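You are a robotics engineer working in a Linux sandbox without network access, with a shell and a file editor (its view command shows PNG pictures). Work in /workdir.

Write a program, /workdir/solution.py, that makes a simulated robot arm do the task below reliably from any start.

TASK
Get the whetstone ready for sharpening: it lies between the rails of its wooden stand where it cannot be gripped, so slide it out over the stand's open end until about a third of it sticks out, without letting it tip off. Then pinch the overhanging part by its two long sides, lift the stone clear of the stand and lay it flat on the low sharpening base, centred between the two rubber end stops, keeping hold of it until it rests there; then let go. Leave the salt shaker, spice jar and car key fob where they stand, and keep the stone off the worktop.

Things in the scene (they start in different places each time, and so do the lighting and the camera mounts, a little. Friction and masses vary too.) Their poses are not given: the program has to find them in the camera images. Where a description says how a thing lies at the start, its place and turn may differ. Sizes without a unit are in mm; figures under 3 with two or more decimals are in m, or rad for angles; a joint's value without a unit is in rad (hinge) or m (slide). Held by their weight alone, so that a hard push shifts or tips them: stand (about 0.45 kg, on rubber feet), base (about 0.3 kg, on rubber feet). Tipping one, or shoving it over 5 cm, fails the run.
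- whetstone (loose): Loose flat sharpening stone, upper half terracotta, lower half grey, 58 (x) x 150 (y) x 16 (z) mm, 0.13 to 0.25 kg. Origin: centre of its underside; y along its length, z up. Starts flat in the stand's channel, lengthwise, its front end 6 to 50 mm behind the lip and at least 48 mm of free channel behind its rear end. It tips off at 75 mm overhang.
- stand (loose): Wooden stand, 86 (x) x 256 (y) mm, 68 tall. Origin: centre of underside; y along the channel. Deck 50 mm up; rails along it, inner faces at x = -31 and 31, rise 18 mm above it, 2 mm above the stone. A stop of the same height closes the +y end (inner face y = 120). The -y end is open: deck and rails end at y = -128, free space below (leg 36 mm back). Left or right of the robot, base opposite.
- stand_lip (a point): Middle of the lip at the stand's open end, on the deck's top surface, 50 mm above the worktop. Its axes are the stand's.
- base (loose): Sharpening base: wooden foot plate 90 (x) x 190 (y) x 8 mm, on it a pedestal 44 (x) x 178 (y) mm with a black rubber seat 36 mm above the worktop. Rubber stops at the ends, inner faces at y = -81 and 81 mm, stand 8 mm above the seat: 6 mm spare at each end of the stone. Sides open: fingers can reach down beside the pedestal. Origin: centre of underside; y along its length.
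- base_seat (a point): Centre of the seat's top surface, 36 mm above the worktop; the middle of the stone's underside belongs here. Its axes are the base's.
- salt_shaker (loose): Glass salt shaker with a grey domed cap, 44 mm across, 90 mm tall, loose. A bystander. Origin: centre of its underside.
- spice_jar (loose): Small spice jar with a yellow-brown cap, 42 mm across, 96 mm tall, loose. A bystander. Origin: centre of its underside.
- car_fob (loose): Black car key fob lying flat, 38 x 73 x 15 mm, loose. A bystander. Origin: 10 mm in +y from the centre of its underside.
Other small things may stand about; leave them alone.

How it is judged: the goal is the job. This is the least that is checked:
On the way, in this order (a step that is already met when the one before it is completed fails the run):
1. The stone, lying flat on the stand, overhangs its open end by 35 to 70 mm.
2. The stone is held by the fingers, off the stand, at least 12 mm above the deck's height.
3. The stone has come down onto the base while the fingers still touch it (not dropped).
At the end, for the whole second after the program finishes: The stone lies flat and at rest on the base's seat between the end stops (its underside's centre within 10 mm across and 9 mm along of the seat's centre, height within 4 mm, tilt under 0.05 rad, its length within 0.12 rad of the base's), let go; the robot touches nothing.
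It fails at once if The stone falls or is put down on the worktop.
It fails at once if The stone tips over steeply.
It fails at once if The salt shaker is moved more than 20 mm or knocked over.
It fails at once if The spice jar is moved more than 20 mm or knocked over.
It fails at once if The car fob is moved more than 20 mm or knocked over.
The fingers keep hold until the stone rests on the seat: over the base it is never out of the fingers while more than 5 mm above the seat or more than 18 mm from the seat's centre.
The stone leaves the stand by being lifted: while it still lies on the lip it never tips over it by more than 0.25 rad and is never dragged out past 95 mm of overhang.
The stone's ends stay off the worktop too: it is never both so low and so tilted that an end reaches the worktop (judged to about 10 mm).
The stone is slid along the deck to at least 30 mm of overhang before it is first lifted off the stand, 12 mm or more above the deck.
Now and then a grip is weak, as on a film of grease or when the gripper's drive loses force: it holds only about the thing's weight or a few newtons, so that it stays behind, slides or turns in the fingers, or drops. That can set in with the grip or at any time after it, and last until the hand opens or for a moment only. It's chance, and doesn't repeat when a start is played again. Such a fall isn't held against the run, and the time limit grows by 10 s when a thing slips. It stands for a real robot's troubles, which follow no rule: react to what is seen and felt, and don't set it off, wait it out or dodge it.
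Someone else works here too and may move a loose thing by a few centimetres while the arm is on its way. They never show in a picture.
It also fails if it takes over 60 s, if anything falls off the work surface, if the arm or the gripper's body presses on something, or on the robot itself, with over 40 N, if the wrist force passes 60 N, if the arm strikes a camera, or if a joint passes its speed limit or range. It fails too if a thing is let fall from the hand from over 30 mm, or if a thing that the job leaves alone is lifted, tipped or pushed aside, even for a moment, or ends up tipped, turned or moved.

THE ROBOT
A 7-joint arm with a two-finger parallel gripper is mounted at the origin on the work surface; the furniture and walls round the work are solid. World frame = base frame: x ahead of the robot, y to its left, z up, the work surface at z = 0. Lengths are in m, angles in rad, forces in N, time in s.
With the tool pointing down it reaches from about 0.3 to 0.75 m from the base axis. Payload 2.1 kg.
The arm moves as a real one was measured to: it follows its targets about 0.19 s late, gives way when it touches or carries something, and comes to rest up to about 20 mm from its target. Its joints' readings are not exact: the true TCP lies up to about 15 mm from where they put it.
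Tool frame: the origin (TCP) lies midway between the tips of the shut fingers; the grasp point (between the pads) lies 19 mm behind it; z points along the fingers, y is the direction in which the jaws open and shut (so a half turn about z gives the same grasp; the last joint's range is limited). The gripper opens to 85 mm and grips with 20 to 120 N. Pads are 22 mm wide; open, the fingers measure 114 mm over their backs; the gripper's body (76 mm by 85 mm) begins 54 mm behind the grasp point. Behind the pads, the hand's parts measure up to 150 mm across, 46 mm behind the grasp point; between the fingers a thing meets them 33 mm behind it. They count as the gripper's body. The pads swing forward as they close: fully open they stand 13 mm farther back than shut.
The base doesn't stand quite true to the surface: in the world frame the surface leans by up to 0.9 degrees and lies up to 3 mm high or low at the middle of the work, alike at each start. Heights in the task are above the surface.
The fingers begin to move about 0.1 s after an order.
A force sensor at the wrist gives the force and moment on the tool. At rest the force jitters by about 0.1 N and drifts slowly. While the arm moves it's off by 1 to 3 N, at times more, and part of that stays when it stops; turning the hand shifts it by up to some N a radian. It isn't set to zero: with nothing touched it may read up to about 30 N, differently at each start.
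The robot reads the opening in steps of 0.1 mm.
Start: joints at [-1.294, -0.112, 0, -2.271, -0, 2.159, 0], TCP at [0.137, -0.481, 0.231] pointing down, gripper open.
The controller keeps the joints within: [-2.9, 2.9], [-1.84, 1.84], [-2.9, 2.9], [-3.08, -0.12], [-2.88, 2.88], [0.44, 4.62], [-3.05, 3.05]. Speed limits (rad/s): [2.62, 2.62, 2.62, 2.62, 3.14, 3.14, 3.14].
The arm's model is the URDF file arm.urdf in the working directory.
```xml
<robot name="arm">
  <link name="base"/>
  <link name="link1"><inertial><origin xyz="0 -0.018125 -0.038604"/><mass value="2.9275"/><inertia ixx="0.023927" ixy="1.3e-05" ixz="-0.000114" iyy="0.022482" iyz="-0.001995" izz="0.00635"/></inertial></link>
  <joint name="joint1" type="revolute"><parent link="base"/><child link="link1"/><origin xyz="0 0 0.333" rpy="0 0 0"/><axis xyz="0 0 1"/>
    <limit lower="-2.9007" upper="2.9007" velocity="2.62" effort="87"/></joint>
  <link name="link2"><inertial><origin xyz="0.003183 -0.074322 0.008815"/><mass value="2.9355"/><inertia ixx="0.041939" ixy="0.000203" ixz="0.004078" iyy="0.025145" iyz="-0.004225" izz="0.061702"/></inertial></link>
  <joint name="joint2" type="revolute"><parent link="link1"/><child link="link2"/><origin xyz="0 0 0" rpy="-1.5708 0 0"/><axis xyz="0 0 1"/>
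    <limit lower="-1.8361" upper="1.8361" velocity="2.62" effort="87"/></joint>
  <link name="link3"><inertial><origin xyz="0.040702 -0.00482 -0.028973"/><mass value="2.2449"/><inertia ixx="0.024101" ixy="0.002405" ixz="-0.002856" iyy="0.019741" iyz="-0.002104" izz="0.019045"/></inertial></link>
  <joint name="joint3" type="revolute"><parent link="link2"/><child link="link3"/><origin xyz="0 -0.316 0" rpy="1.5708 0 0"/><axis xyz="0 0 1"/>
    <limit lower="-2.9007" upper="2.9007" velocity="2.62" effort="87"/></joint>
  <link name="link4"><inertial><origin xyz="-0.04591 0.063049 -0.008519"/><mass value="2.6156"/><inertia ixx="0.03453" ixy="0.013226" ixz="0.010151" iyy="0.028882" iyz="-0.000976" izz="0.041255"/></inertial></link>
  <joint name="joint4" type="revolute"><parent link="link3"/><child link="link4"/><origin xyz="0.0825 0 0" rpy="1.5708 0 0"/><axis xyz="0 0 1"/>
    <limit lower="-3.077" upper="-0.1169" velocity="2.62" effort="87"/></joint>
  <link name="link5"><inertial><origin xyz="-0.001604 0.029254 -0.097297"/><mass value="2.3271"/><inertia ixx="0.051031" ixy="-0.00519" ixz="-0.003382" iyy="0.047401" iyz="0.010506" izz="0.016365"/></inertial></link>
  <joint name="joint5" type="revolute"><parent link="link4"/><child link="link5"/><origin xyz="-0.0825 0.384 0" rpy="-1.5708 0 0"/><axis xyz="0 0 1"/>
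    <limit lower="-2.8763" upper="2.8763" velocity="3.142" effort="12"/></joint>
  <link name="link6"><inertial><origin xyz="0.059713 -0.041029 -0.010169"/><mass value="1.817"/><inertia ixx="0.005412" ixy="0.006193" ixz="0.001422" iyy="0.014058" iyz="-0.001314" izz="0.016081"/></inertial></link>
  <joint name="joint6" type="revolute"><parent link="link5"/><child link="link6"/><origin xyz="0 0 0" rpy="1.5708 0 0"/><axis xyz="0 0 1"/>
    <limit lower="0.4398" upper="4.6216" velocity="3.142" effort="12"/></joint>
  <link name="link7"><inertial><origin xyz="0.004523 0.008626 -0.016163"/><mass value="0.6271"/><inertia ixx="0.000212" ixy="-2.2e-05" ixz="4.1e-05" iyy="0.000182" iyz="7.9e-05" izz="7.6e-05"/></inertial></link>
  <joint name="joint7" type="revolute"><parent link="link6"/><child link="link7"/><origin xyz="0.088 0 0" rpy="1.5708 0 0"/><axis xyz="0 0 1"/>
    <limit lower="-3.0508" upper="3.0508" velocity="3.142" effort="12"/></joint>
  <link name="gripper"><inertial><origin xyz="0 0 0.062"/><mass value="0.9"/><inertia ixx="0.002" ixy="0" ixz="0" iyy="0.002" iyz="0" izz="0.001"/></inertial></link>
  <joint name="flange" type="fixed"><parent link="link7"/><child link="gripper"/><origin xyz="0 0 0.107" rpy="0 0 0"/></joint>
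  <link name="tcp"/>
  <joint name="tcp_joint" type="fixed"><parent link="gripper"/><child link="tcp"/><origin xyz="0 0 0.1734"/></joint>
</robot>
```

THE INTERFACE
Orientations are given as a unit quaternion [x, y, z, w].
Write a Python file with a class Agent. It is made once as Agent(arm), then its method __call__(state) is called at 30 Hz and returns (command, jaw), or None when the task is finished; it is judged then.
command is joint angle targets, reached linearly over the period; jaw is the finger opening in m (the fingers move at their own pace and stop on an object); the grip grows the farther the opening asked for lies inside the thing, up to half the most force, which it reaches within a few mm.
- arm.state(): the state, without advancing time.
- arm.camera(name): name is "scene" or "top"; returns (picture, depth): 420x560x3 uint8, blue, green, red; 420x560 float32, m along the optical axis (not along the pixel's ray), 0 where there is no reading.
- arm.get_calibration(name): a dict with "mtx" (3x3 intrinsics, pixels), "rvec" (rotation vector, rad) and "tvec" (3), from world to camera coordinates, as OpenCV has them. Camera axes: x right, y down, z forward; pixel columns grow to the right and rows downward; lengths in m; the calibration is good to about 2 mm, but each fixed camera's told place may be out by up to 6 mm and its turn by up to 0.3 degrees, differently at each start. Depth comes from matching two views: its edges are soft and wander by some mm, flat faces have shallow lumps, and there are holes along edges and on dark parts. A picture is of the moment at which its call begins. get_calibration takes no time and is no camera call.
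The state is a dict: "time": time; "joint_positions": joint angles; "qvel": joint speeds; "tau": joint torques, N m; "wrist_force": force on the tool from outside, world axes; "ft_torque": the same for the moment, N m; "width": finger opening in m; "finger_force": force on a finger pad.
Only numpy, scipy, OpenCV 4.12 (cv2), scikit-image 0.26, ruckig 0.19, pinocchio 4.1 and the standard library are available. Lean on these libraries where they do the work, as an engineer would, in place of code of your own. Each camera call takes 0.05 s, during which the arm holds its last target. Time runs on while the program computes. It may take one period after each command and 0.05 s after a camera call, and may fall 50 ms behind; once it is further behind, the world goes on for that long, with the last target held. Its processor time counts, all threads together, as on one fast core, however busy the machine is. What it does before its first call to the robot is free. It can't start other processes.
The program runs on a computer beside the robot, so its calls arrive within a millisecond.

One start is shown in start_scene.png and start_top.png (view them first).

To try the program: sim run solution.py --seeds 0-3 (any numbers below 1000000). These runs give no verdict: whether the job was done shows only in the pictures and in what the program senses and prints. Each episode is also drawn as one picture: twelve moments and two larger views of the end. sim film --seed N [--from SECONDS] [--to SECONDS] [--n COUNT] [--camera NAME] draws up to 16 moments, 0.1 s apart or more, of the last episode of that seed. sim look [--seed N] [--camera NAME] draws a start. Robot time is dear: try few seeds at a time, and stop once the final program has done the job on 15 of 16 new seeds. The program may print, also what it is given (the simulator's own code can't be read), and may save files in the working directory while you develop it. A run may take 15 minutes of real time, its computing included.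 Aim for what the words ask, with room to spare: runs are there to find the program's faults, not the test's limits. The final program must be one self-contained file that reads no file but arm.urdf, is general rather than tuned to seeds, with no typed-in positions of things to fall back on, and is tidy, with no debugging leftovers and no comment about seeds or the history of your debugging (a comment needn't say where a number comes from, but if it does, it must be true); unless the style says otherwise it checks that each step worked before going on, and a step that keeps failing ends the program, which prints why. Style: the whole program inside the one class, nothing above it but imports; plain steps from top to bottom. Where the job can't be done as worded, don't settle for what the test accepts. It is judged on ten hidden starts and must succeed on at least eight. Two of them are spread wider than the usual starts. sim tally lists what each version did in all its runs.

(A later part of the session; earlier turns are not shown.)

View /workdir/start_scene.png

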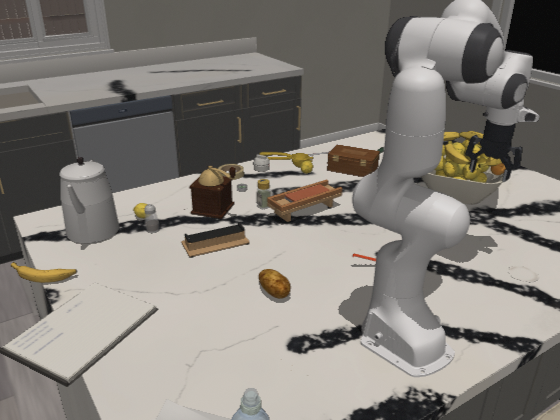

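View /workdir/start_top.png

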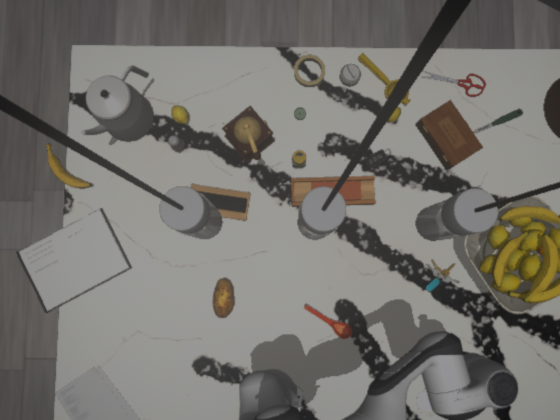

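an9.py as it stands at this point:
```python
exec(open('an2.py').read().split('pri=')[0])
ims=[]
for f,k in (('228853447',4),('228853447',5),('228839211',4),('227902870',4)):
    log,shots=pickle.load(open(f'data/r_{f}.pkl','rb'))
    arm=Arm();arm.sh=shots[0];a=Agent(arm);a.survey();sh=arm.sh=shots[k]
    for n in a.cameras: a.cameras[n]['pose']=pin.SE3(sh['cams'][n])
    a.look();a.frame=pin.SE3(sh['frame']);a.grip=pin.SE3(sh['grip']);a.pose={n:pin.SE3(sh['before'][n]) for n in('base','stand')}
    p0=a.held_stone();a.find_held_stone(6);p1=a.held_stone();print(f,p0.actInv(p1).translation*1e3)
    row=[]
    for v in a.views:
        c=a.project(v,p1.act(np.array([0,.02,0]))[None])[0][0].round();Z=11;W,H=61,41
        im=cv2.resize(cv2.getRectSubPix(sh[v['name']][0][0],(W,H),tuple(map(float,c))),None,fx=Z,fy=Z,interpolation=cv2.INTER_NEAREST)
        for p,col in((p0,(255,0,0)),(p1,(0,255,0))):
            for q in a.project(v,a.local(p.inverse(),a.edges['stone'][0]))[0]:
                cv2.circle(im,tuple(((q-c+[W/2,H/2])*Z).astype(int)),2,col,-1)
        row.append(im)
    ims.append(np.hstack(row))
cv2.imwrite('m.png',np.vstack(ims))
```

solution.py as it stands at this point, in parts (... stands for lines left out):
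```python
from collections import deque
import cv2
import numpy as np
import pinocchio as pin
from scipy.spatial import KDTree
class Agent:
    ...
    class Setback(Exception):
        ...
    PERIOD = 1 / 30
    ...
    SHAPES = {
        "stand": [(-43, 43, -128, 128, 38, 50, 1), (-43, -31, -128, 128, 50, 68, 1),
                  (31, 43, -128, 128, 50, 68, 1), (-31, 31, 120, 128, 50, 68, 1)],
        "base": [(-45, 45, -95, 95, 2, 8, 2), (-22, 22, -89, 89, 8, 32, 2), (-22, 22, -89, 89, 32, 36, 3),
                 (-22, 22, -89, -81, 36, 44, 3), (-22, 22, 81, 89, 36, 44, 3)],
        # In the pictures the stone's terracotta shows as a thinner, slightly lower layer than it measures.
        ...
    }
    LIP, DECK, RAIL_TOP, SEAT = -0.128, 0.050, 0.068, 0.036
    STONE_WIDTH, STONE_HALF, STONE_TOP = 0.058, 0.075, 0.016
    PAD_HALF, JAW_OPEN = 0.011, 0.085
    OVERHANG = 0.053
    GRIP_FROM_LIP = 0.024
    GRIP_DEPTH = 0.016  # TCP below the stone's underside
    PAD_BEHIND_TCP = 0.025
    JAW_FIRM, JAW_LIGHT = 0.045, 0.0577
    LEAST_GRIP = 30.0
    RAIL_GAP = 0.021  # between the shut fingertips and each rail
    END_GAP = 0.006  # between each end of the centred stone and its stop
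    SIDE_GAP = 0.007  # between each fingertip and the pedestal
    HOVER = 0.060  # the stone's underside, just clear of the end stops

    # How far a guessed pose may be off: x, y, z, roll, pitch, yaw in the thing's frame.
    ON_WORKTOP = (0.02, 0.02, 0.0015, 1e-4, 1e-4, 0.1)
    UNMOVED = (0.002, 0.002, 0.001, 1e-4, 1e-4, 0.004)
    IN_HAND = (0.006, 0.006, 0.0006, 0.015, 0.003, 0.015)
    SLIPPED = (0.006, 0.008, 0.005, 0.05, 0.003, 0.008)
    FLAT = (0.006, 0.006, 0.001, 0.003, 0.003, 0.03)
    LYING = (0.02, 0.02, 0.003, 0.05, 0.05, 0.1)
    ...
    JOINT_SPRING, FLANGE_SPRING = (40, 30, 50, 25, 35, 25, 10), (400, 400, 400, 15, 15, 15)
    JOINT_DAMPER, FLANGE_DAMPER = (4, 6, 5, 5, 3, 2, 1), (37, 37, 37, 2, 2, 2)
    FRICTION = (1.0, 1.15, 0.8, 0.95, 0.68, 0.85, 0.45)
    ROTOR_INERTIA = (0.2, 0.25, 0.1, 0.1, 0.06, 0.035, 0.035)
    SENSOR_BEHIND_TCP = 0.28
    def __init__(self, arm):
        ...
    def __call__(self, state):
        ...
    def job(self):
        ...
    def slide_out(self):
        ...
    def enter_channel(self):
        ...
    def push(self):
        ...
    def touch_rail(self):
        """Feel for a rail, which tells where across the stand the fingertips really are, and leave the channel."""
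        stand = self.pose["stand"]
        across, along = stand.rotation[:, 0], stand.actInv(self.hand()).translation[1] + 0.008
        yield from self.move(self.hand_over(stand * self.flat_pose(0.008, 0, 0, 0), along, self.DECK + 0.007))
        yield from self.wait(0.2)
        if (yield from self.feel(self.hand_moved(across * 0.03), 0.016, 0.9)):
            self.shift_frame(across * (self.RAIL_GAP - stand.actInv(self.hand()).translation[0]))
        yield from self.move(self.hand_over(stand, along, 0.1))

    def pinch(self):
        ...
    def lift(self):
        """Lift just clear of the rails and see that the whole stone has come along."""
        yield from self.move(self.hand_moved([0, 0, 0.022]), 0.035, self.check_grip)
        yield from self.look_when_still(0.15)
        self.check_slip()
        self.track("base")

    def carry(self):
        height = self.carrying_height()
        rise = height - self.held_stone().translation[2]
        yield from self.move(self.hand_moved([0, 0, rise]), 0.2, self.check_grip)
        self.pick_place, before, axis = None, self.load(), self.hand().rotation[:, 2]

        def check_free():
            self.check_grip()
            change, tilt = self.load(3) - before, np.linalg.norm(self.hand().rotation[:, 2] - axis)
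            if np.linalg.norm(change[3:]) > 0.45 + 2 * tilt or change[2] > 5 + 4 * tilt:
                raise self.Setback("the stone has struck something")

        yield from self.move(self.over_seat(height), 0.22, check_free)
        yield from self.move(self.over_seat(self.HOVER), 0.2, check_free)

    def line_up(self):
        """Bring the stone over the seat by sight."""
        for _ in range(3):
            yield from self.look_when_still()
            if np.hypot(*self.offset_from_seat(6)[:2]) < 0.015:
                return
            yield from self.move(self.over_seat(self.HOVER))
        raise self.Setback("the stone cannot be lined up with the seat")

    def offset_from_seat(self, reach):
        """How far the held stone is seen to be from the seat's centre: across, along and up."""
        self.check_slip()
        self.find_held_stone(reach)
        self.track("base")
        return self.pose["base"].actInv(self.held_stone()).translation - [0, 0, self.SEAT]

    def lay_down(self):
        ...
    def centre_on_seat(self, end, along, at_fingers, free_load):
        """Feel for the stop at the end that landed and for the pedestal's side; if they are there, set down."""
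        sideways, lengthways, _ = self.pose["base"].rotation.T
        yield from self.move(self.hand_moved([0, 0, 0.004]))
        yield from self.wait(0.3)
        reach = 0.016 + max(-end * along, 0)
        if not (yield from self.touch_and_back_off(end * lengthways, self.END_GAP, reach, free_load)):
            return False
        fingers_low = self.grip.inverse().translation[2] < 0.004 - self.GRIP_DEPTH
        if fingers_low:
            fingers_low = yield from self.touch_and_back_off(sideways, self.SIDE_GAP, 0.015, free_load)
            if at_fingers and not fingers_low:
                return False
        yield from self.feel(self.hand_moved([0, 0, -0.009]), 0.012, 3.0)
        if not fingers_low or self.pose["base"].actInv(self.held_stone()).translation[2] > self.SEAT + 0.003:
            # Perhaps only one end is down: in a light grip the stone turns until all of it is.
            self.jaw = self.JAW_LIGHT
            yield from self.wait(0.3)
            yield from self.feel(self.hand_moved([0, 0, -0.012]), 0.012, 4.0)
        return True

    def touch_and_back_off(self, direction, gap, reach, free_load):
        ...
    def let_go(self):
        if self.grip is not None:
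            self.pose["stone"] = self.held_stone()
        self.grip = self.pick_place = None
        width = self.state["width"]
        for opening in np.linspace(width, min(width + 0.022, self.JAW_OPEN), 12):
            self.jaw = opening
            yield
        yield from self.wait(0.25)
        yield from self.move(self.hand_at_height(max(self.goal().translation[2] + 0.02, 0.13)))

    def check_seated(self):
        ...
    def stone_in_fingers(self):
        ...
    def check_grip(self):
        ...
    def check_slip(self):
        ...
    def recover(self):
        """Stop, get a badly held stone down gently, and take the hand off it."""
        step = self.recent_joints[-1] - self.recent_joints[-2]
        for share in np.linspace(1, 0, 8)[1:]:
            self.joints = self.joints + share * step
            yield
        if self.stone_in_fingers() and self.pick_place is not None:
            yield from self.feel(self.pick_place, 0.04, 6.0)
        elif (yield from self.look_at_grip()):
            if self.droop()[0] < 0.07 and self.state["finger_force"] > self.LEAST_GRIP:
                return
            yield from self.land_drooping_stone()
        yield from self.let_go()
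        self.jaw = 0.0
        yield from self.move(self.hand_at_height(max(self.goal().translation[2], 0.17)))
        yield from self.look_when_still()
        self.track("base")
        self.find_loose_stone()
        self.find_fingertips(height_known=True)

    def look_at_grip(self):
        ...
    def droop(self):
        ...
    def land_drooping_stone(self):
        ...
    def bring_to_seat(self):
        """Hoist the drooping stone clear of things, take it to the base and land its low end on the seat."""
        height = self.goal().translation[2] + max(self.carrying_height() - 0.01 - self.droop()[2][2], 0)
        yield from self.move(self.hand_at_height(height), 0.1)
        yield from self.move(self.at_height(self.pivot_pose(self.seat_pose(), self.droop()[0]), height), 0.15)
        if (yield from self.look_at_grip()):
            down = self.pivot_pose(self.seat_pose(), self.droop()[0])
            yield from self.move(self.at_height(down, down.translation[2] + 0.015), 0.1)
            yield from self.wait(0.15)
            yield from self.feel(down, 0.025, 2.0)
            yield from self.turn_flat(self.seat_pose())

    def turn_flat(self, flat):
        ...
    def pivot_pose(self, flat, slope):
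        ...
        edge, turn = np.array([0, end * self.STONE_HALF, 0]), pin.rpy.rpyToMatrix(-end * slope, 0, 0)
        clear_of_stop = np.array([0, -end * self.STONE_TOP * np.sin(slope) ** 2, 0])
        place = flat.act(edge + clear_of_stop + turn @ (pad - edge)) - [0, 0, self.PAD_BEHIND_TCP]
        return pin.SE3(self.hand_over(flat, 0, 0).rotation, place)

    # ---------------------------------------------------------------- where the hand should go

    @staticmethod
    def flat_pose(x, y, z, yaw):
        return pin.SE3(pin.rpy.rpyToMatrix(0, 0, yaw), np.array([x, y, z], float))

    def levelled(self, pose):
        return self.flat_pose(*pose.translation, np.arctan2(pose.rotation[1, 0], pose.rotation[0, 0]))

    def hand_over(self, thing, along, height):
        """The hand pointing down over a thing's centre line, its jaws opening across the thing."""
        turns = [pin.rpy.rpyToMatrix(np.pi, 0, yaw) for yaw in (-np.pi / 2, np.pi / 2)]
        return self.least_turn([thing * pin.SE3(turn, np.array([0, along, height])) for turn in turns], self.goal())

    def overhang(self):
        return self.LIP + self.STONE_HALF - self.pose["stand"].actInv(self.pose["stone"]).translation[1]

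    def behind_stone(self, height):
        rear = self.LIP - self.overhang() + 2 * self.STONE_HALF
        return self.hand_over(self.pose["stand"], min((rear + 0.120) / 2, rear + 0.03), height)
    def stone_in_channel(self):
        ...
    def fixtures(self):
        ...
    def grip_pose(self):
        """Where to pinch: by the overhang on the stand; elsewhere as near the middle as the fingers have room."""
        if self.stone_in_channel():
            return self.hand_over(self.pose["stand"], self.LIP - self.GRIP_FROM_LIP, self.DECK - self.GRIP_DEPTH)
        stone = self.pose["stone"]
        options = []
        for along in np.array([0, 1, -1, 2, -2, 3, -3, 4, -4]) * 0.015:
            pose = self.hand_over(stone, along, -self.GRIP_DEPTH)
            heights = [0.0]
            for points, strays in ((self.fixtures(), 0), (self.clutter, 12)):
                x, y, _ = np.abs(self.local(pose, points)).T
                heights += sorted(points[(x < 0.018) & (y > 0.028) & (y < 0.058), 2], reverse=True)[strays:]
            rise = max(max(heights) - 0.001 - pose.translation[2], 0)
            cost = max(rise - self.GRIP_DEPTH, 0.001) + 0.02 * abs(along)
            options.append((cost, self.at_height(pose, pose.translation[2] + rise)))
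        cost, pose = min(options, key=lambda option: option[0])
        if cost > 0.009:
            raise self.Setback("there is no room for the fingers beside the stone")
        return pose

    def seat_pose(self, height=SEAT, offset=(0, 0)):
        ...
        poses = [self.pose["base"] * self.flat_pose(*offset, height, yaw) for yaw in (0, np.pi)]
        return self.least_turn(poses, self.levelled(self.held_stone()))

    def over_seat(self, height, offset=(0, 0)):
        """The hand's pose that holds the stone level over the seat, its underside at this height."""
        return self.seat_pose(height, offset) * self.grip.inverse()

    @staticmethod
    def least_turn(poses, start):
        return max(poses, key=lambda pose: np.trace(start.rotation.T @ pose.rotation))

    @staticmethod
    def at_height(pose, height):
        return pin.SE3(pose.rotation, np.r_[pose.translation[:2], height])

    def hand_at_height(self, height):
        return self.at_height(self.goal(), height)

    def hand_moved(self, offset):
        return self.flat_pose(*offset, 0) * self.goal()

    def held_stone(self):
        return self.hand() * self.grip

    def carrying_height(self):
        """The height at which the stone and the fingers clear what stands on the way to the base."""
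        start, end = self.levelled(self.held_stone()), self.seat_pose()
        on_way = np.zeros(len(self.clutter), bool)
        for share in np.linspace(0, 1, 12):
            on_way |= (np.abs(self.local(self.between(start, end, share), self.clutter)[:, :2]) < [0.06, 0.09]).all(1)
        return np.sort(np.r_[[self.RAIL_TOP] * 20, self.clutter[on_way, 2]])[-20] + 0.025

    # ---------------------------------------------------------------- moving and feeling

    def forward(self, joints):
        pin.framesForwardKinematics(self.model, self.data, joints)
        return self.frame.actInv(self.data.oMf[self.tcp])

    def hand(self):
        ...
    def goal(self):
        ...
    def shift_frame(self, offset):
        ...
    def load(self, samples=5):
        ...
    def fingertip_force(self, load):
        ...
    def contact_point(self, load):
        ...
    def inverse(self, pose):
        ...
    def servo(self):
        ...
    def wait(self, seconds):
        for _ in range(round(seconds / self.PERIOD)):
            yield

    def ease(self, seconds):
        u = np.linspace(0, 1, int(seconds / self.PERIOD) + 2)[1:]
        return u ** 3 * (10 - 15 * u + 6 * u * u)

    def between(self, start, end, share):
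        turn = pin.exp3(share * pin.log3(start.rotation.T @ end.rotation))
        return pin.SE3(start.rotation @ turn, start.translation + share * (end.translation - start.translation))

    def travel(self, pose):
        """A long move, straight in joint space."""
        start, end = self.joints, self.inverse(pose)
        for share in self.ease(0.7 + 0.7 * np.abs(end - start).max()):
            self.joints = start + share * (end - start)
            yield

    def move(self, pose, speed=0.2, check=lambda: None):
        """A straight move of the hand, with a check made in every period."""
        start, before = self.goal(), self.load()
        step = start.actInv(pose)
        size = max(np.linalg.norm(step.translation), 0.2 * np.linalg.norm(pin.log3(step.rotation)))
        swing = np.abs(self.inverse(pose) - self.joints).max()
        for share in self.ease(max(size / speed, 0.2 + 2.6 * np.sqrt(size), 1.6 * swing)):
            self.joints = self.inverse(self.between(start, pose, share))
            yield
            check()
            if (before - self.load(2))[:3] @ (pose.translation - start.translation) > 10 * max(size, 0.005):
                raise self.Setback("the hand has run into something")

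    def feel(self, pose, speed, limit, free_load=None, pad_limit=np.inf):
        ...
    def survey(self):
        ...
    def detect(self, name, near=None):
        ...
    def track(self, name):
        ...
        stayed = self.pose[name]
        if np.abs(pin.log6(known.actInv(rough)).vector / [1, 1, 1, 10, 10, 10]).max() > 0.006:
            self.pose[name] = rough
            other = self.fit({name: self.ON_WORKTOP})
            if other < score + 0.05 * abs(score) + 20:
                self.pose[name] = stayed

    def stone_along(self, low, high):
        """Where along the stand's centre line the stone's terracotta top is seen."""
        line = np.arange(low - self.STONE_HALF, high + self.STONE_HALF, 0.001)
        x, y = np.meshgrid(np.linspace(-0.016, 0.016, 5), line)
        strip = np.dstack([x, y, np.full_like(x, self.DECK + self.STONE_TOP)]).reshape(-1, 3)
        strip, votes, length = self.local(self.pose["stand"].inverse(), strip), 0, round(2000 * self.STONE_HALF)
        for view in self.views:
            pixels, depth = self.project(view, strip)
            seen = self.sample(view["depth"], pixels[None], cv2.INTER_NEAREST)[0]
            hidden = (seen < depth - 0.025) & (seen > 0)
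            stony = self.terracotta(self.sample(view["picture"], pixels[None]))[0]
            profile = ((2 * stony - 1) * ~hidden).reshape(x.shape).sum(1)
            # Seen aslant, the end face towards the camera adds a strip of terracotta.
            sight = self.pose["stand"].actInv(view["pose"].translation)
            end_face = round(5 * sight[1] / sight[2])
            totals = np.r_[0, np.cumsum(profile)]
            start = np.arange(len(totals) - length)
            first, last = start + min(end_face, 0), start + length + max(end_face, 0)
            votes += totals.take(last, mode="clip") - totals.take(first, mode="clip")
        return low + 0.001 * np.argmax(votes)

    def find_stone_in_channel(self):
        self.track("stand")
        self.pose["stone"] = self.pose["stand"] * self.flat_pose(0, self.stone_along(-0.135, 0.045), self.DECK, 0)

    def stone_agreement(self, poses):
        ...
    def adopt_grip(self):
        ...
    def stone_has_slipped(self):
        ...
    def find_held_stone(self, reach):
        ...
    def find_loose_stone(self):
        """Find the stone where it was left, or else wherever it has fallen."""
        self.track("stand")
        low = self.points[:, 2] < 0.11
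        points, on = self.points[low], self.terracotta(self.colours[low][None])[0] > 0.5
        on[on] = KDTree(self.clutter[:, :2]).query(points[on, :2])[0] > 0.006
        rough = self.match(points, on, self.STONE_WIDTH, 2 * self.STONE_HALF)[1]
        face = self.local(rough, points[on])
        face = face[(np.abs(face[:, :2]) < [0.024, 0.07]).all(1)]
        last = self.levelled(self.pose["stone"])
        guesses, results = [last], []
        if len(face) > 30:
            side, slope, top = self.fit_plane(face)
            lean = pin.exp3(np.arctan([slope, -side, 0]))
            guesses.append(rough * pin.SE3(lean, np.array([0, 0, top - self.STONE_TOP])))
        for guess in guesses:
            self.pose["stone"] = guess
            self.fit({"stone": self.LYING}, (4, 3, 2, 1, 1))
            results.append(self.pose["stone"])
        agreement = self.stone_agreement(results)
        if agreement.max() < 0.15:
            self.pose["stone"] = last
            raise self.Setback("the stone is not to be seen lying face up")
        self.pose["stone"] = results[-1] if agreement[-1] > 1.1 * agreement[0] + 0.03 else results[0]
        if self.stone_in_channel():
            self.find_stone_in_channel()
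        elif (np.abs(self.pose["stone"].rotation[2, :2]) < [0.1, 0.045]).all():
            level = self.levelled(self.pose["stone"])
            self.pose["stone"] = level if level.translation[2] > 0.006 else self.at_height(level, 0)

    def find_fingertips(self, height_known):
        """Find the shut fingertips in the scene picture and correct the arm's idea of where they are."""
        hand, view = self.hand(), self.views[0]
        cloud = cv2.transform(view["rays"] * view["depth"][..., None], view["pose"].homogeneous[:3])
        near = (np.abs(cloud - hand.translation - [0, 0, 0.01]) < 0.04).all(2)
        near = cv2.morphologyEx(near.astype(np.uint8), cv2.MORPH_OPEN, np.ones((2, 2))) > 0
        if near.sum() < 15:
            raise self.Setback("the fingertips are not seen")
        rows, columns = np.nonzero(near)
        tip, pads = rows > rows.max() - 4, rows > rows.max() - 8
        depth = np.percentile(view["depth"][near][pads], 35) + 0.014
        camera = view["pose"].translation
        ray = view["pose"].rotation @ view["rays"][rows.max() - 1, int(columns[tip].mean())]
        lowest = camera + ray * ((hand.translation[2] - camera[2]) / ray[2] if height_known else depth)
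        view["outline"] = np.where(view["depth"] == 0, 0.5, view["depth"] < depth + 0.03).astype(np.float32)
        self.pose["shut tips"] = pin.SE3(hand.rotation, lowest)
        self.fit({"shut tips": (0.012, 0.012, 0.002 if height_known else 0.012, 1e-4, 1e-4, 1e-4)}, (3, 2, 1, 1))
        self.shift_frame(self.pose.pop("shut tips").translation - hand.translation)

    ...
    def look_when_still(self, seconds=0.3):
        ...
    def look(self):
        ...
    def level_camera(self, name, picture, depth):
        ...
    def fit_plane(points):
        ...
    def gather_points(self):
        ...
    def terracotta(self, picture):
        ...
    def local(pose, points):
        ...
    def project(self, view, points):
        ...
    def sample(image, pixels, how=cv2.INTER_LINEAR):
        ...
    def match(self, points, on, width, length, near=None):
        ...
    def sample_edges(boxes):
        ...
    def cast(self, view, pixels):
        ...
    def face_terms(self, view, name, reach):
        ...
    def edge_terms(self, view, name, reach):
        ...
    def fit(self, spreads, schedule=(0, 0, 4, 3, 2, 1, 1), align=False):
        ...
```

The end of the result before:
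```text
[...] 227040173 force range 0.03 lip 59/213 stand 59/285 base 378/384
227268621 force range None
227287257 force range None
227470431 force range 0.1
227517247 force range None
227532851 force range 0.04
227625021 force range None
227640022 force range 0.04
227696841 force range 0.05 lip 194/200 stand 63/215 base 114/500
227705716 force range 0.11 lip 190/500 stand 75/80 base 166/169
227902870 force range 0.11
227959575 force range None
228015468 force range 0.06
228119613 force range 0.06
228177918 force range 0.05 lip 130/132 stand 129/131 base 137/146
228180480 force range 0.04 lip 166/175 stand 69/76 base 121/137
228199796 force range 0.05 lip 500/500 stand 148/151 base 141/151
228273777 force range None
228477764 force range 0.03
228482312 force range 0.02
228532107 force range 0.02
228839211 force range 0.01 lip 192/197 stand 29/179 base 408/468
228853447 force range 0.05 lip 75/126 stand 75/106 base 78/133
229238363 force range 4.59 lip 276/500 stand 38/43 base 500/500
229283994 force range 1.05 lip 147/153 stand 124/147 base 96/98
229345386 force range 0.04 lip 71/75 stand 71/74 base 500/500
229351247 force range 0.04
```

```bash
cd /workdir && cat > an13.py <<'EOF'
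exec(open('an2.py').read().split('pri=')[0])
ims=[]
for f in ('229238363','229283994','229351247','227032790'):
    log,shots=pickle.load(open(f'data/r_{f}.pkl','rb'))
    arm=Arm();arm.sh=shots[0];a=Agent(arm);a.survey()
    im=np.full((450,1000,3),255,np.uint8);px=lambda p:(int(500-p[1]*1e3),int(850-p[0]*1e3))
    C=a.clutter[np.argsort(a.clutter[:,2])];col=cv2.applyColorMap((C[:,2]/.2*255).clip(0,255).astype(np.uint8)[:,None],cv2.COLORMAP_JET)[:,0]
    for p,c in zip(C,col): cv2.circle(im,px(p),1,c.tolist(),-1)
    for p in a.fixtures(): cv2.circle(im,px(p),1,(0,0,0),-1)
    for st,h,g,j in log:
        if h[2,3]<.13 and st['time']>4:
            for s in(-.07,0,.07): cv2.circle(im,px(h[:3,3]+s*h[:3,1]),1,(255,0,255),-1)
    ims.append(im)
    if f=='229283994':
        np.set_printoptions(precision=2)
        for st,h,g,j in log[::2]:
            if 18.6<st['time']<21.6: print(round(st['time'],2),h[:3,3]*1e3,np.array(st['wrist_force']),np.array(st['ft_torque']),round(st['width']*1e3,1),round(st['finger_force'],2))
cv2.imwrite('m.png',np.vstack(ims))
EOF
python3 an13.py
```

View /workdir/m.png

View /workdir/pics/part_8_300.png

```text
18.65 [ 584.78 -285.44   78.62] [-2.68  5.8  -0.42] [-0.28 -0.13  0.03] 57.1 64.11
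18.72 [ 584.69 -285.42   78.55] [-2.79  5.86 -0.27] [-0.29 -0.13  0.03] 57.1 64.11
18.78 [ 584.76 -285.27   78.55] [-2.7   6.   -0.25] [-0.3  -0.11  0.03] 57.1 64.11
18.85 [ 584.95 -284.14   78.49] [-3.08  5.75 -0.59] [-0.32 -0.11  0.03] 57.1 64.11
18.92 [ 585.06 -281.23   78.36] [-3.49  4.94 -0.58] [-0.34 -0.11  0.02] 57.1 64.11
18.98 [ 585.39 -276.28   78.29] [-2.84  4.77 -1.43] [-0.36 -0.1   0.05] 57.1 64.11
19.05 [ 586.33 -269.09   78.32] [-3.07  5.4  -0.57] [-0.36 -0.12  0.01] 57.1 64.11
19.12 [ 587.53 -259.54   78.4 ] [-3.52  5.2  -1.05] [-0.34 -0.12  0.03] 57.1 64.11
19.18 [ 588.75 -247.58   78.49] [-3.71  4.79 -0.6 ] [-0.35 -0.1   0.04] 57.1 64.11
19.25 [ 590.21 -233.13   78.52] [-3.55  4.18 -1.03] [-0.35 -0.11  0.04] 57.1 64.11
19.32 [ 592.06 -216.12   78.43] [-3.4   5.04  0.27] [-0.34 -0.12  0.03] 57.1 64.11
19.38 [ 594.14 -196.73   78.28] [-3.28  5.65 -0.83] [-0.33 -0.13  0.04] 57.1 64.11
19.45 [ 596.3  -175.3    78.13] [-4.26  5.27 -1.28] [-0.33 -0.12  0.04] 57.1 64.11
19.52 [ 598.57 -152.12   77.98] [-4.05  5.14 -1.47] [-0.29 -0.13  0.04] 57.1 64.11
19.58 [ 600.99 -127.47   77.84] [-3.3   5.67  0.33] [-0.29 -0.13  0.03] 57.1 64.11
19.65 [ 603.51 -101.69   77.68] [-3.61  6.29  0.64] [-0.26 -0.15  0.04] 57.1 64.11
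19.72 [606.05 -75.17  77.52] [-3.6   5.85 -0.17] [-0.24 -0.14  0.03] 57.1 64.11
19.78 [608.61 -48.3   77.38] [-2.38  4.66 -0.2 ] [-0.24 -0.14  0.03] 57.1 64.11
19.85 [610.93 -21.51  77.11] [-3.15  6.53 -1.22] [-0.22 -0.16  0.04] 57.1 64.11
19.92 [612.82   4.82  76.77] [-3.18  6.4   0.2 ] [-0.17 -0.08  0.04] 57.1 64.11
19.98 [615.11  30.28  77.03] [-1.79  6.87 -0.24] [-0.19 -0.12  0.03] 57.1 64.11
20.05 [614.63  52.3   77.37] [-6.64  5.16 -1.54] [-0.47  0.63  0.11] 57.1 65.13
20.12 [614.6   71.35  77.85] [-3.24  6.17 -1.3 ] [-0.28 -0.02  0.04] 57.1 65.15
20.18 [619.12  92.92  79.03] [-2.12  6.28 -1.4 ] [-0.24 -0.13  0.03] 57.1 65.15
20.25 [623.83 114.65  79.82] [-2.51  6.91 -0.11] [-0.11 -0.26  0.02] 57.1 65.15
20.32 [625.9  133.38  79.44] [-3.01  6.67  0.02] [-0.05 -0.21  0.  ] 57.1 65.15
20.38 [626.62 148.47  78.41] [-3.29  6.76  0.33] [-0.07 -0.14  0.02] 57.1 65.15
20.45 [627.58 160.24  77.62] [-3.8   6.25  0.18] [-0.09 -0.14  0.02] 57.1 65.16
20.52 [628.7  168.59  77.41] [-3.65  6.7   0.17] [-0.08 -0.14  0.03] 57.1 65.16
20.58 [629.61 173.97  77.67] [-3.2   7.07 -0.18] [-0.15 -0.15  0.03] 57.1 65.16
20.65 [630.34 177.35  78.12] [-2.8   6.51 -0.65] [-0.18 -0.16  0.04] 57.1 65.15
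20.72 [630.87 179.43  78.46] [-3.31  6.37 -0.4 ] [-0.19 -0.15  0.04] 57.1 65.15
20.78 [631.   180.53  78.58] [-3.13  6.39 -0.32] [-0.18 -0.17  0.04] 57.1 65.16
20.85 [630.87 180.98  78.57] [-3.28  5.7  -0.59] [-0.21 -0.13  0.03] 57.1 65.16
20.92 [630.79 181.21  78.53] [-3.47  6.12  0.29] [-0.22 -0.14  0.03] 57.1 65.15
20.98 [630.43 181.27  77.61] [-3.57  6.51  0.87] [-0.21 -0.17  0.03] 57.1 65.15
21.05 [629.91 181.06  74.71] [-4.03  5.6   0.6 ] [-0.21 -0.12  0.04] 57.1 65.15
21.12 [630.09 180.81  69.87] [-3.48  6.27  0.53] [-0.22 -0.14  0.03] 57.1 65.15
21.18 [630.59 180.64  63.72] [-3.12  5.98  0.18] [-0.23 -0.17  0.02] 57.1 65.15
21.25 [630.71 180.7   57.23] [-2.95  6.42 -0.78] [-0.23 -0.16  0.03] 57.1 65.16
21.32 [630.63 180.95  51.52] [-3.48  7.2  -0.81] [-0.24 -0.15  0.02] 57.1 65.16
21.38 [630.69 181.24  47.49] [-3.43  6.76 -1.34] [-0.21 -0.17  0.02] 57.1 65.16
21.45 [630.85 181.45  45.5 ] [-3.39  6.13 -0.86] [-0.21 -0.17  0.02] 57.1 65.16
21.52 [630.92 181.55  45.26] [-3.7   6.2  -0.04] [-0.22 -0.18  0.02] 57.1 65.15
21.58 [631.06 181.66  45.58] [-3.56  6.03 -0.03] [-0.22 -0.14  0.03] 57.1 65.15
```

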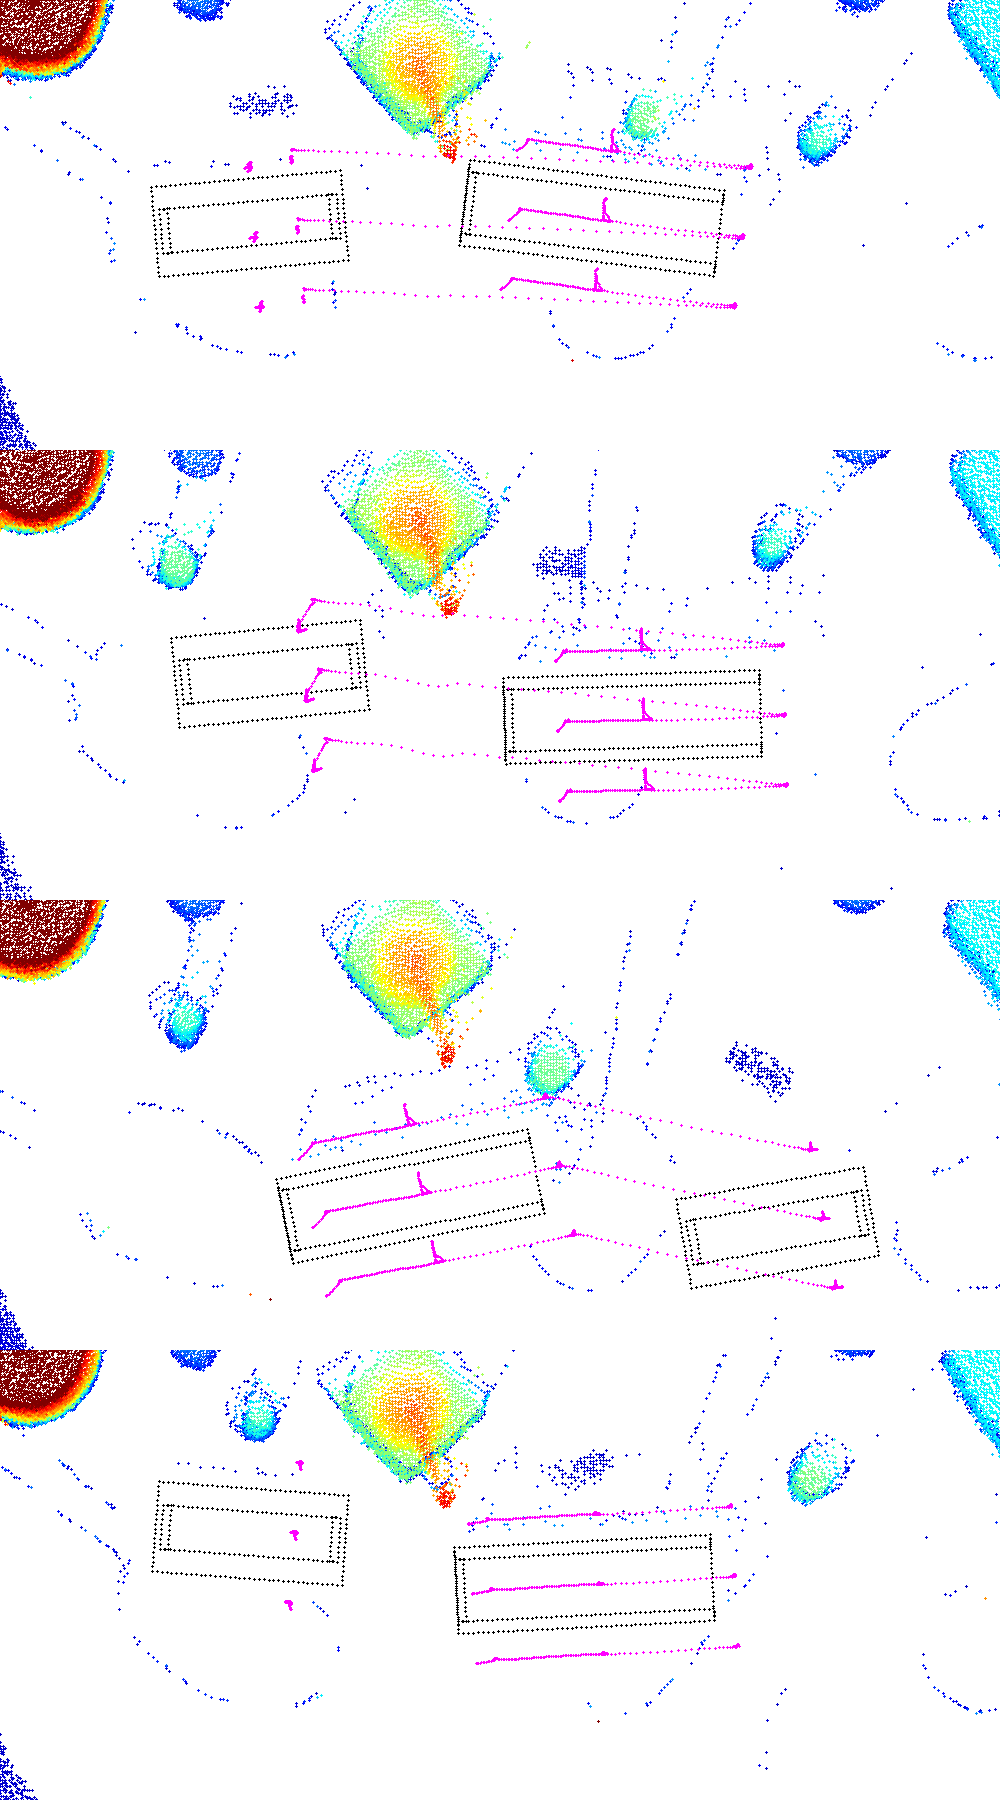

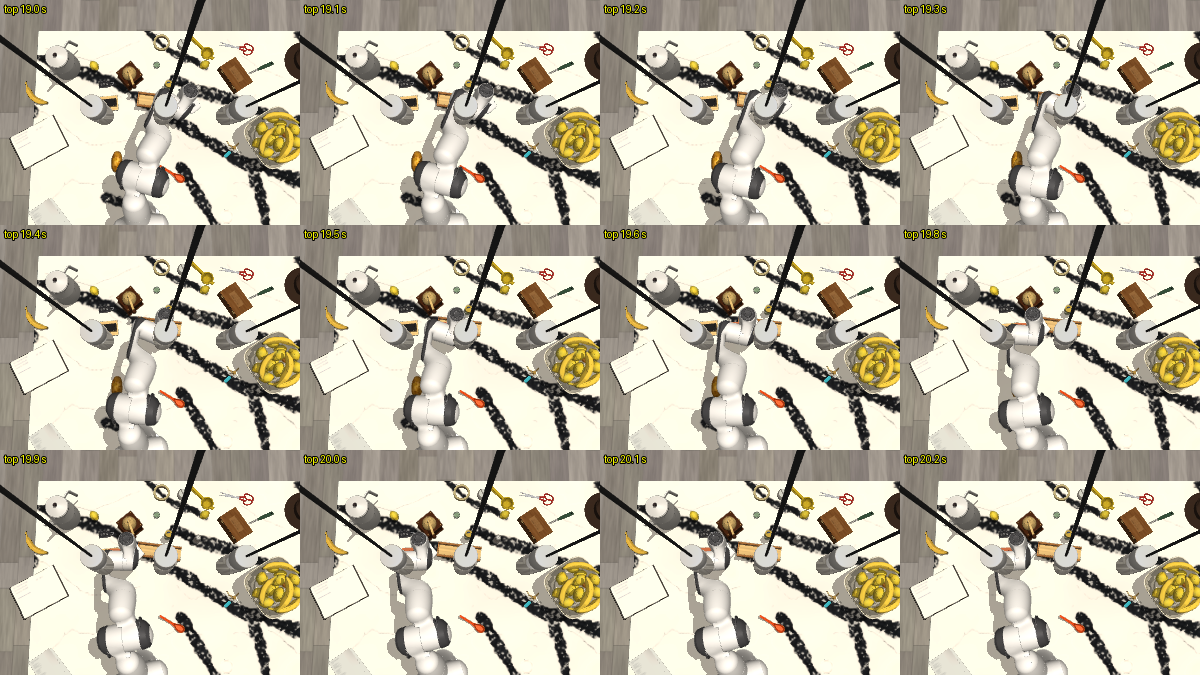

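```bash
cd /workdir && cp solution.py v_c.py && cat > e10.py <<'EOF'
exec(open('ed.py').read())
sub("    def carrying_height(self):","    # ---------------------------------------------------------------- moving",'''    def route(self):
        """The stone's height and the path's sideways bow with which stone and hand pass clear of things to the base."""
        start, end = self.levelled(self.held_stone()), self.seat_pose()
        tall, aside = self.clutter[self.clutter[:, 2] > 0.06], np.cross([0, 0, 1], end.translation - start.translation)
        options = []
        for size in (0, 0.03, -0.03, 0.06, -0.06):
            bow, needed = size * aside / (np.linalg.norm(aside) + 1e-9), np.zeros(len(tall))
            for share in np.linspace(0, 1, 12):
                x, y, _ = np.abs(self.local(self.between(start, end, share, bow), tall)).T
                clear = np.where(x < 0.06, tall[:, 2] + 0.025, tall[:, 2] + self.GRIP_DEPTH - self.KNUCKLE_BEHIND_TCP)
                needed = np.maximum(needed, clear * (x < self.KNUCKLE_REACH) * (y < 0.09))
            height = np.sort(np.r_[[self.RAIL_TOP + 0.025] * 10, needed])[-10]
            options.append((height + 0.2 * abs(size), height, bow))
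        return min(options, key=lambda option: option[0])[1:]

''')
rep('''    PAD_BEHIND_TCP = 0.025
''','''    PAD_BEHIND_TCP = 0.025
    KNUCKLE_REACH, KNUCKLE_BEHIND_TCP = 0.095, 0.045  # the room kept free for the hand's widest parts
''')
sub("    def carry(self):","    def line_up",'''    def carry(self):
        """Take the stone to just over the seat, stopping at the first sign that it slips or strikes something."""
        (height, bow), squeeze = self.route(), self.state["finger_force"]

        def check_held():
            self.check_grip()
            if abs(self.state["finger_force"] - squeeze) > 1:
                raise self.Setback("the stone has shifted between the pads")

        yield from self.move(self.hand_moved([0, 0, height - self.held_stone().translation[2]]), 0.2, check_held)
        self.pick_place, before, axis = None, self.load(), self.hand().rotation[:, 2]

        def check_free():
            check_held()
            change, tilt = self.load(3) - before, np.linalg.norm(self.hand().rotation[:, 2] - axis)
            if np.linalg.norm(change[3:]) > 0.45 + 2 * tilt or change[2] > 5 + 4 * tilt:
                raise self.Setback("the stone has struck something")

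        yield from self.move(self.over_seat(height), 0.22, check_free, bow)
        yield from self.move(self.over_seat(self.HOVER), 0.2, check_free)

''')
rep('''        height = self.goal().translation[2] + max(self.carrying_height() - 0.01 - self.droop()[2][2], 0)
''','''        clear, bow = self.route()
        height = self.goal().translation[2] + max(clear - 0.01 - self.droop()[2][2], 0)
''')
rep("self.droop()[0]), height), 0.15)","self.droop()[0]), height), 0.15, bow=bow)")
rep('''    def between(self, start, end, share):
        turn = pin.exp3(share * pin.log3(start.rotation.T @ end.rotation))
        return pin.SE3(start.rotation @ turn, start.translation + share * (end.translation - start.translation))
''','''    def between(self, start, end, share, bow=0):
        turn = pin.exp3(share * pin.log3(start.rotation.T @ end.rotation))
        way = end.translation - start.translation + 4 * (1 - share) * bow
        return pin.SE3(start.rotation @ turn, start.translation + share * way)
''')
rep('''check=lambda: None):
        """A straight move of the hand, with''','''check=lambda: None, bow=0):
        """A straight or bowed move of the hand, with''')
rep('''self.between(start, pose, share))
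            yield
            check()''','''self.between(start, pose, share, bow))
            yield
            check()''')
# grip height beside a jar
rep('''            return self.hand_over(self.pose["stand"], self.LIP - self.GRIP_FROM_LIP, self.DECK - self.GRIP_DEPTH)
''','''            pose = self.hand_over(self.pose["stand"], self.LIP - self.GRIP_FROM_LIP, self.DECK - self.GRIP_DEPTH)
            beside = (np.abs(self.local(pose, self.clutter)[:, :2]) < [0.04, self.KNUCKLE_REACH]).all(1)
            top, height = np.sort(np.r_[[0] * 10, self.clutter[beside, 2]])[-10], pose.translation[2]
            return self.at_height(pose, np.clip(top - self.KNUCKLE_BEHIND_TCP, height, height + 0.011))
''')
rep('''by the overhang on the stand; elsewhere as near the middle as the fingers have room."""''','''on the stand by the overhang, elsewhere near the middle; as low as there is room."""''')
# probes on the robot's side
sub("        across, along = stand.rotation[:, 0], stand","        yield from self.move(self.hand_over(stand, along, 0.1))",'''        across, along = self.near_side(stand), stand.actInv(self.hand()).translation[1] + 0.008
        yield from self.move(self.flat_pose(*0.011 * across, 0) * self.hand_over(stand, along, self.DECK + 0.007))
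        yield from self.wait(0.2)
        if (yield from self.feel(self.hand_moved(across * 0.03), 0.018, 0.9)):
            self.shift_frame(across * (self.RAIL_GAP - (self.hand().translation - stand.translation) @ across))
''')
rep("RAIL_GAP = 0.021","RAIL_GAP = 0.0225")
rep('''    def overhang(self):''','''    @staticmethod
    def near_side(thing):
        """The direction across a thing that points towards the robot."""
        across = thing.rotation[:, 0]
        return -across if across @ thing.translation > 0 else across

    def overhang(self):''')
rep('''        sideways, lengthways, _ = self.pose["base"].rotation.T
''','''        sideways, lengthways = self.near_side(self.pose["base"]), self.pose["base"].rotation[:, 1]
''')
rep("self.SIDE_GAP, 0.015, free_load","self.SIDE_GAP, 0.017, free_load")
rep("width + 0.022","width + 0.016")
# recovery when hidden
rep('''        if self.stone_in_fingers() and self.pick_place is not None:
''','''        put_back = self.stone_in_fingers() and self.pick_place is not None
        if put_back:
''')
rep('''        self.track("base")
        self.find_loose_stone()
        self.find_fingertips(height_known=True)
''','''        if not put_back:
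            self.find_fingertips(height_known=True)
        if not self.find_loose_stone():
            print("The stone is not seen; swinging the arm out of the way.")
            swing = self.flat_pose(0, 0, 0, -0.9 * np.sign(self.goal().translation[1]))
            yield from self.move(self.hand_at_height(0.22))
            above = self.goal()
            yield from self.travel(swing * above)
            yield from self.look_when_still()
            if not self.find_loose_stone():
                raise self.Setback("the stone is not to be seen lying face up")
            yield from self.travel(above)
        self.track("base")
''')
rep('''        """Find the stone where it was left, or else wherever it has fallen."""''','''        """Find the stone where it was left, or else wherever it has fallen; says whether it is seen."""''')
rep('''            self.pose["stone"] = last
            raise self.Setback("the stone is not to be seen lying face up")
''','''            self.pose["stone"] = last
            return False
''')
rep('''self.at_height(level, 0)

''','''self.at_height(level, 0)
        return True

''')
rep('''            raise self.Setback("the fingertips are not seen")
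''','''            print("The fingertips are hidden; going by the joints.")
            return
''')
rep('''    def stone_along(self, low, high):
        """Where along the stand's centre line the stone's terracotta top is seen."""''','''    def stone_along(self, low, high, expected=0.0):
        """Where along the stand's centre line the stone's terracotta top is seen; `expected` if its ends are hidden."""''')
rep('''        return low + 0.001 * np.argmax(votes)
''','''        places = low + 0.001 * np.arange(len(votes))
        return places[np.argmax(votes - 50 * np.abs(places - expected))]
''')
rep('''        self.pose["stone"] = self.pose["stand"] * self.flat_pose(0, self.stone_along(-0.135, 0.045), self.DECK, 0)
''','''        along = self.stone_along(-0.135, 0.045, self.pose["stand"].actInv(self.pose["stone"]).translation[1])
        self.pose["stone"] = self.pose["stand"] * self.flat_pose(0, along, self.DECK, 0)
''')
save()
EOF
python3 e10.py; awk 'length>120{print FILENAME": "FNR": "length}' solution.py; grep -n carrying_height solution.py
python3 - <<'EOF'
s=open('/workdir/tap.py').read()
s=s[:s.index("    def carrying_height")]+'''    def route(self):
        h, b = _C.route(self); print("route", round(h * 1e3), b * 1e3, "depth", round(1e3 * self.grip.inverse().translation[2])); return h, b
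'''
open('/workdir/tap.py','w').write(s)
EOF
cat > wk.py <<'EOF'

_D = Agent
class Agent(_D):
    def check_grip(self):
        if not hasattr(self, "once"):
            self.once = True
            raise self.Setback("test alarm")
        _D.check_grip(self)
EOF
cat solution.py devtail.py tap.py > dev.py; for s in 300 307; do sim run dev.py --seeds $s | cut -c1-200; done; cat wk.py >> dev.py;  sim run dev.py --seeds 305 | cut -c1-200
```

```text
seed 300: ran (31.87 s, 1.47 s of it while the program computed)
  peaks (forces smoothed over 0.04 s; joint_speed as a share of its limit): {'wrist_N': 6.62, 'joint_speed': 0.62}; upsets: ['base was moved 15 mm at 19.6 s']
  printed:
    11.6 rail [-4.2  0.5  0. ]
    The stone overhangs the lip by 52 mm.
    15.9 first pad contact at 72.7
    route 93 [-60.    0.9   0. ] depth -15
    21.6 off [13.4  1.1 23.2] rpy [-8.6  2.1  2. ]
    24.2 off [-0.9 -2.8  0.4] rpy [19.4 -0.1 -6.6]
    end -1.0 at fingers True hand depth -14.5
    26.4 probe 0.006 True net shift 1.1
    27.9 probe 0.007 True net shift -0.7
    The stone lies on the base, 2.0 mm across and -2.8 mm along from the seat's centre.
    data/r_229600186.pkl
seed 300 drawn, picture: /workdir/pics/film_90_300.png
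1 run
seed 307: ran (31.13 s, 1.5 s of it while the program computed)
  peaks (forces smoothed over 0.04 s; joint_speed as a share of its limit): {'wrist_N': 7.0, 'joint_speed': 0.65}
  printed:
    12.3 rail [-2.5 -0.5  0. ]
    The stone overhangs the lip by 52 mm.
    16.5 first pad contact at 81.6
    route 93 [ 0. -0.  0.] depth -5
    21.7 off [ 6.8 -0.  25.2] rpy [-22.1  -1.   35.8]
    24.2 off [0.9 0.8 2.2] rpy [ 0.4 -3.8 -7.3]
    end -1.0 at fingers True hand depth -6.6
    26.4 probe 0.006 True net shift 1.1
    The stone lies on the base, 1.9 mm across and -1.6 mm along from the seat's centre.
    data/r_229635697.pkl
seed 307 drawn, picture: /workdir/pics/film_91_307.png
1 run
seed 305: ran (43.06 s, 2.36 s of it while the program computed)
  peaks (forces smoothed over 0.04 s; joint_speed as a share of its limit): {'wrist_N': 13.84, 'joint_speed': 0.65}; upsets: ['base was moved 32 mm at 3.6 s']
  printed:
    12.2 rail [-2.4 -0.1  0. ]
    The stone overhangs the lip by 53 mm.
    16.5 first pad contact at 69.3
    Setback: test alarm.
    Setback: there is no room for the fingers beside the stone.
    The fingertips are hidden; going by the joints.
    26.8 first pad contact at 64.8
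    route 93 [-0.  0.  0.] depth -15
    32.6 off [-4.9 13.7 26.2] rpy [17.8  2.4 35.3]
    35.5 off [0.4 2.5 0.5] rpy [35.9 -2.8  8.8]
    end 1.0 at fingers True hand depth -13.6
    37.5 probe 0.006 True net shift -1.8
    38.8 probe 0.007 True net shift 0.9
    The stone lies on the base, -1.8 mm across and -0.7 mm along from the seat's centre.
    data/r_229695962.pkl
seed 305 drawn, picture: /workdir/pics/film_92_305.png
1 run
```

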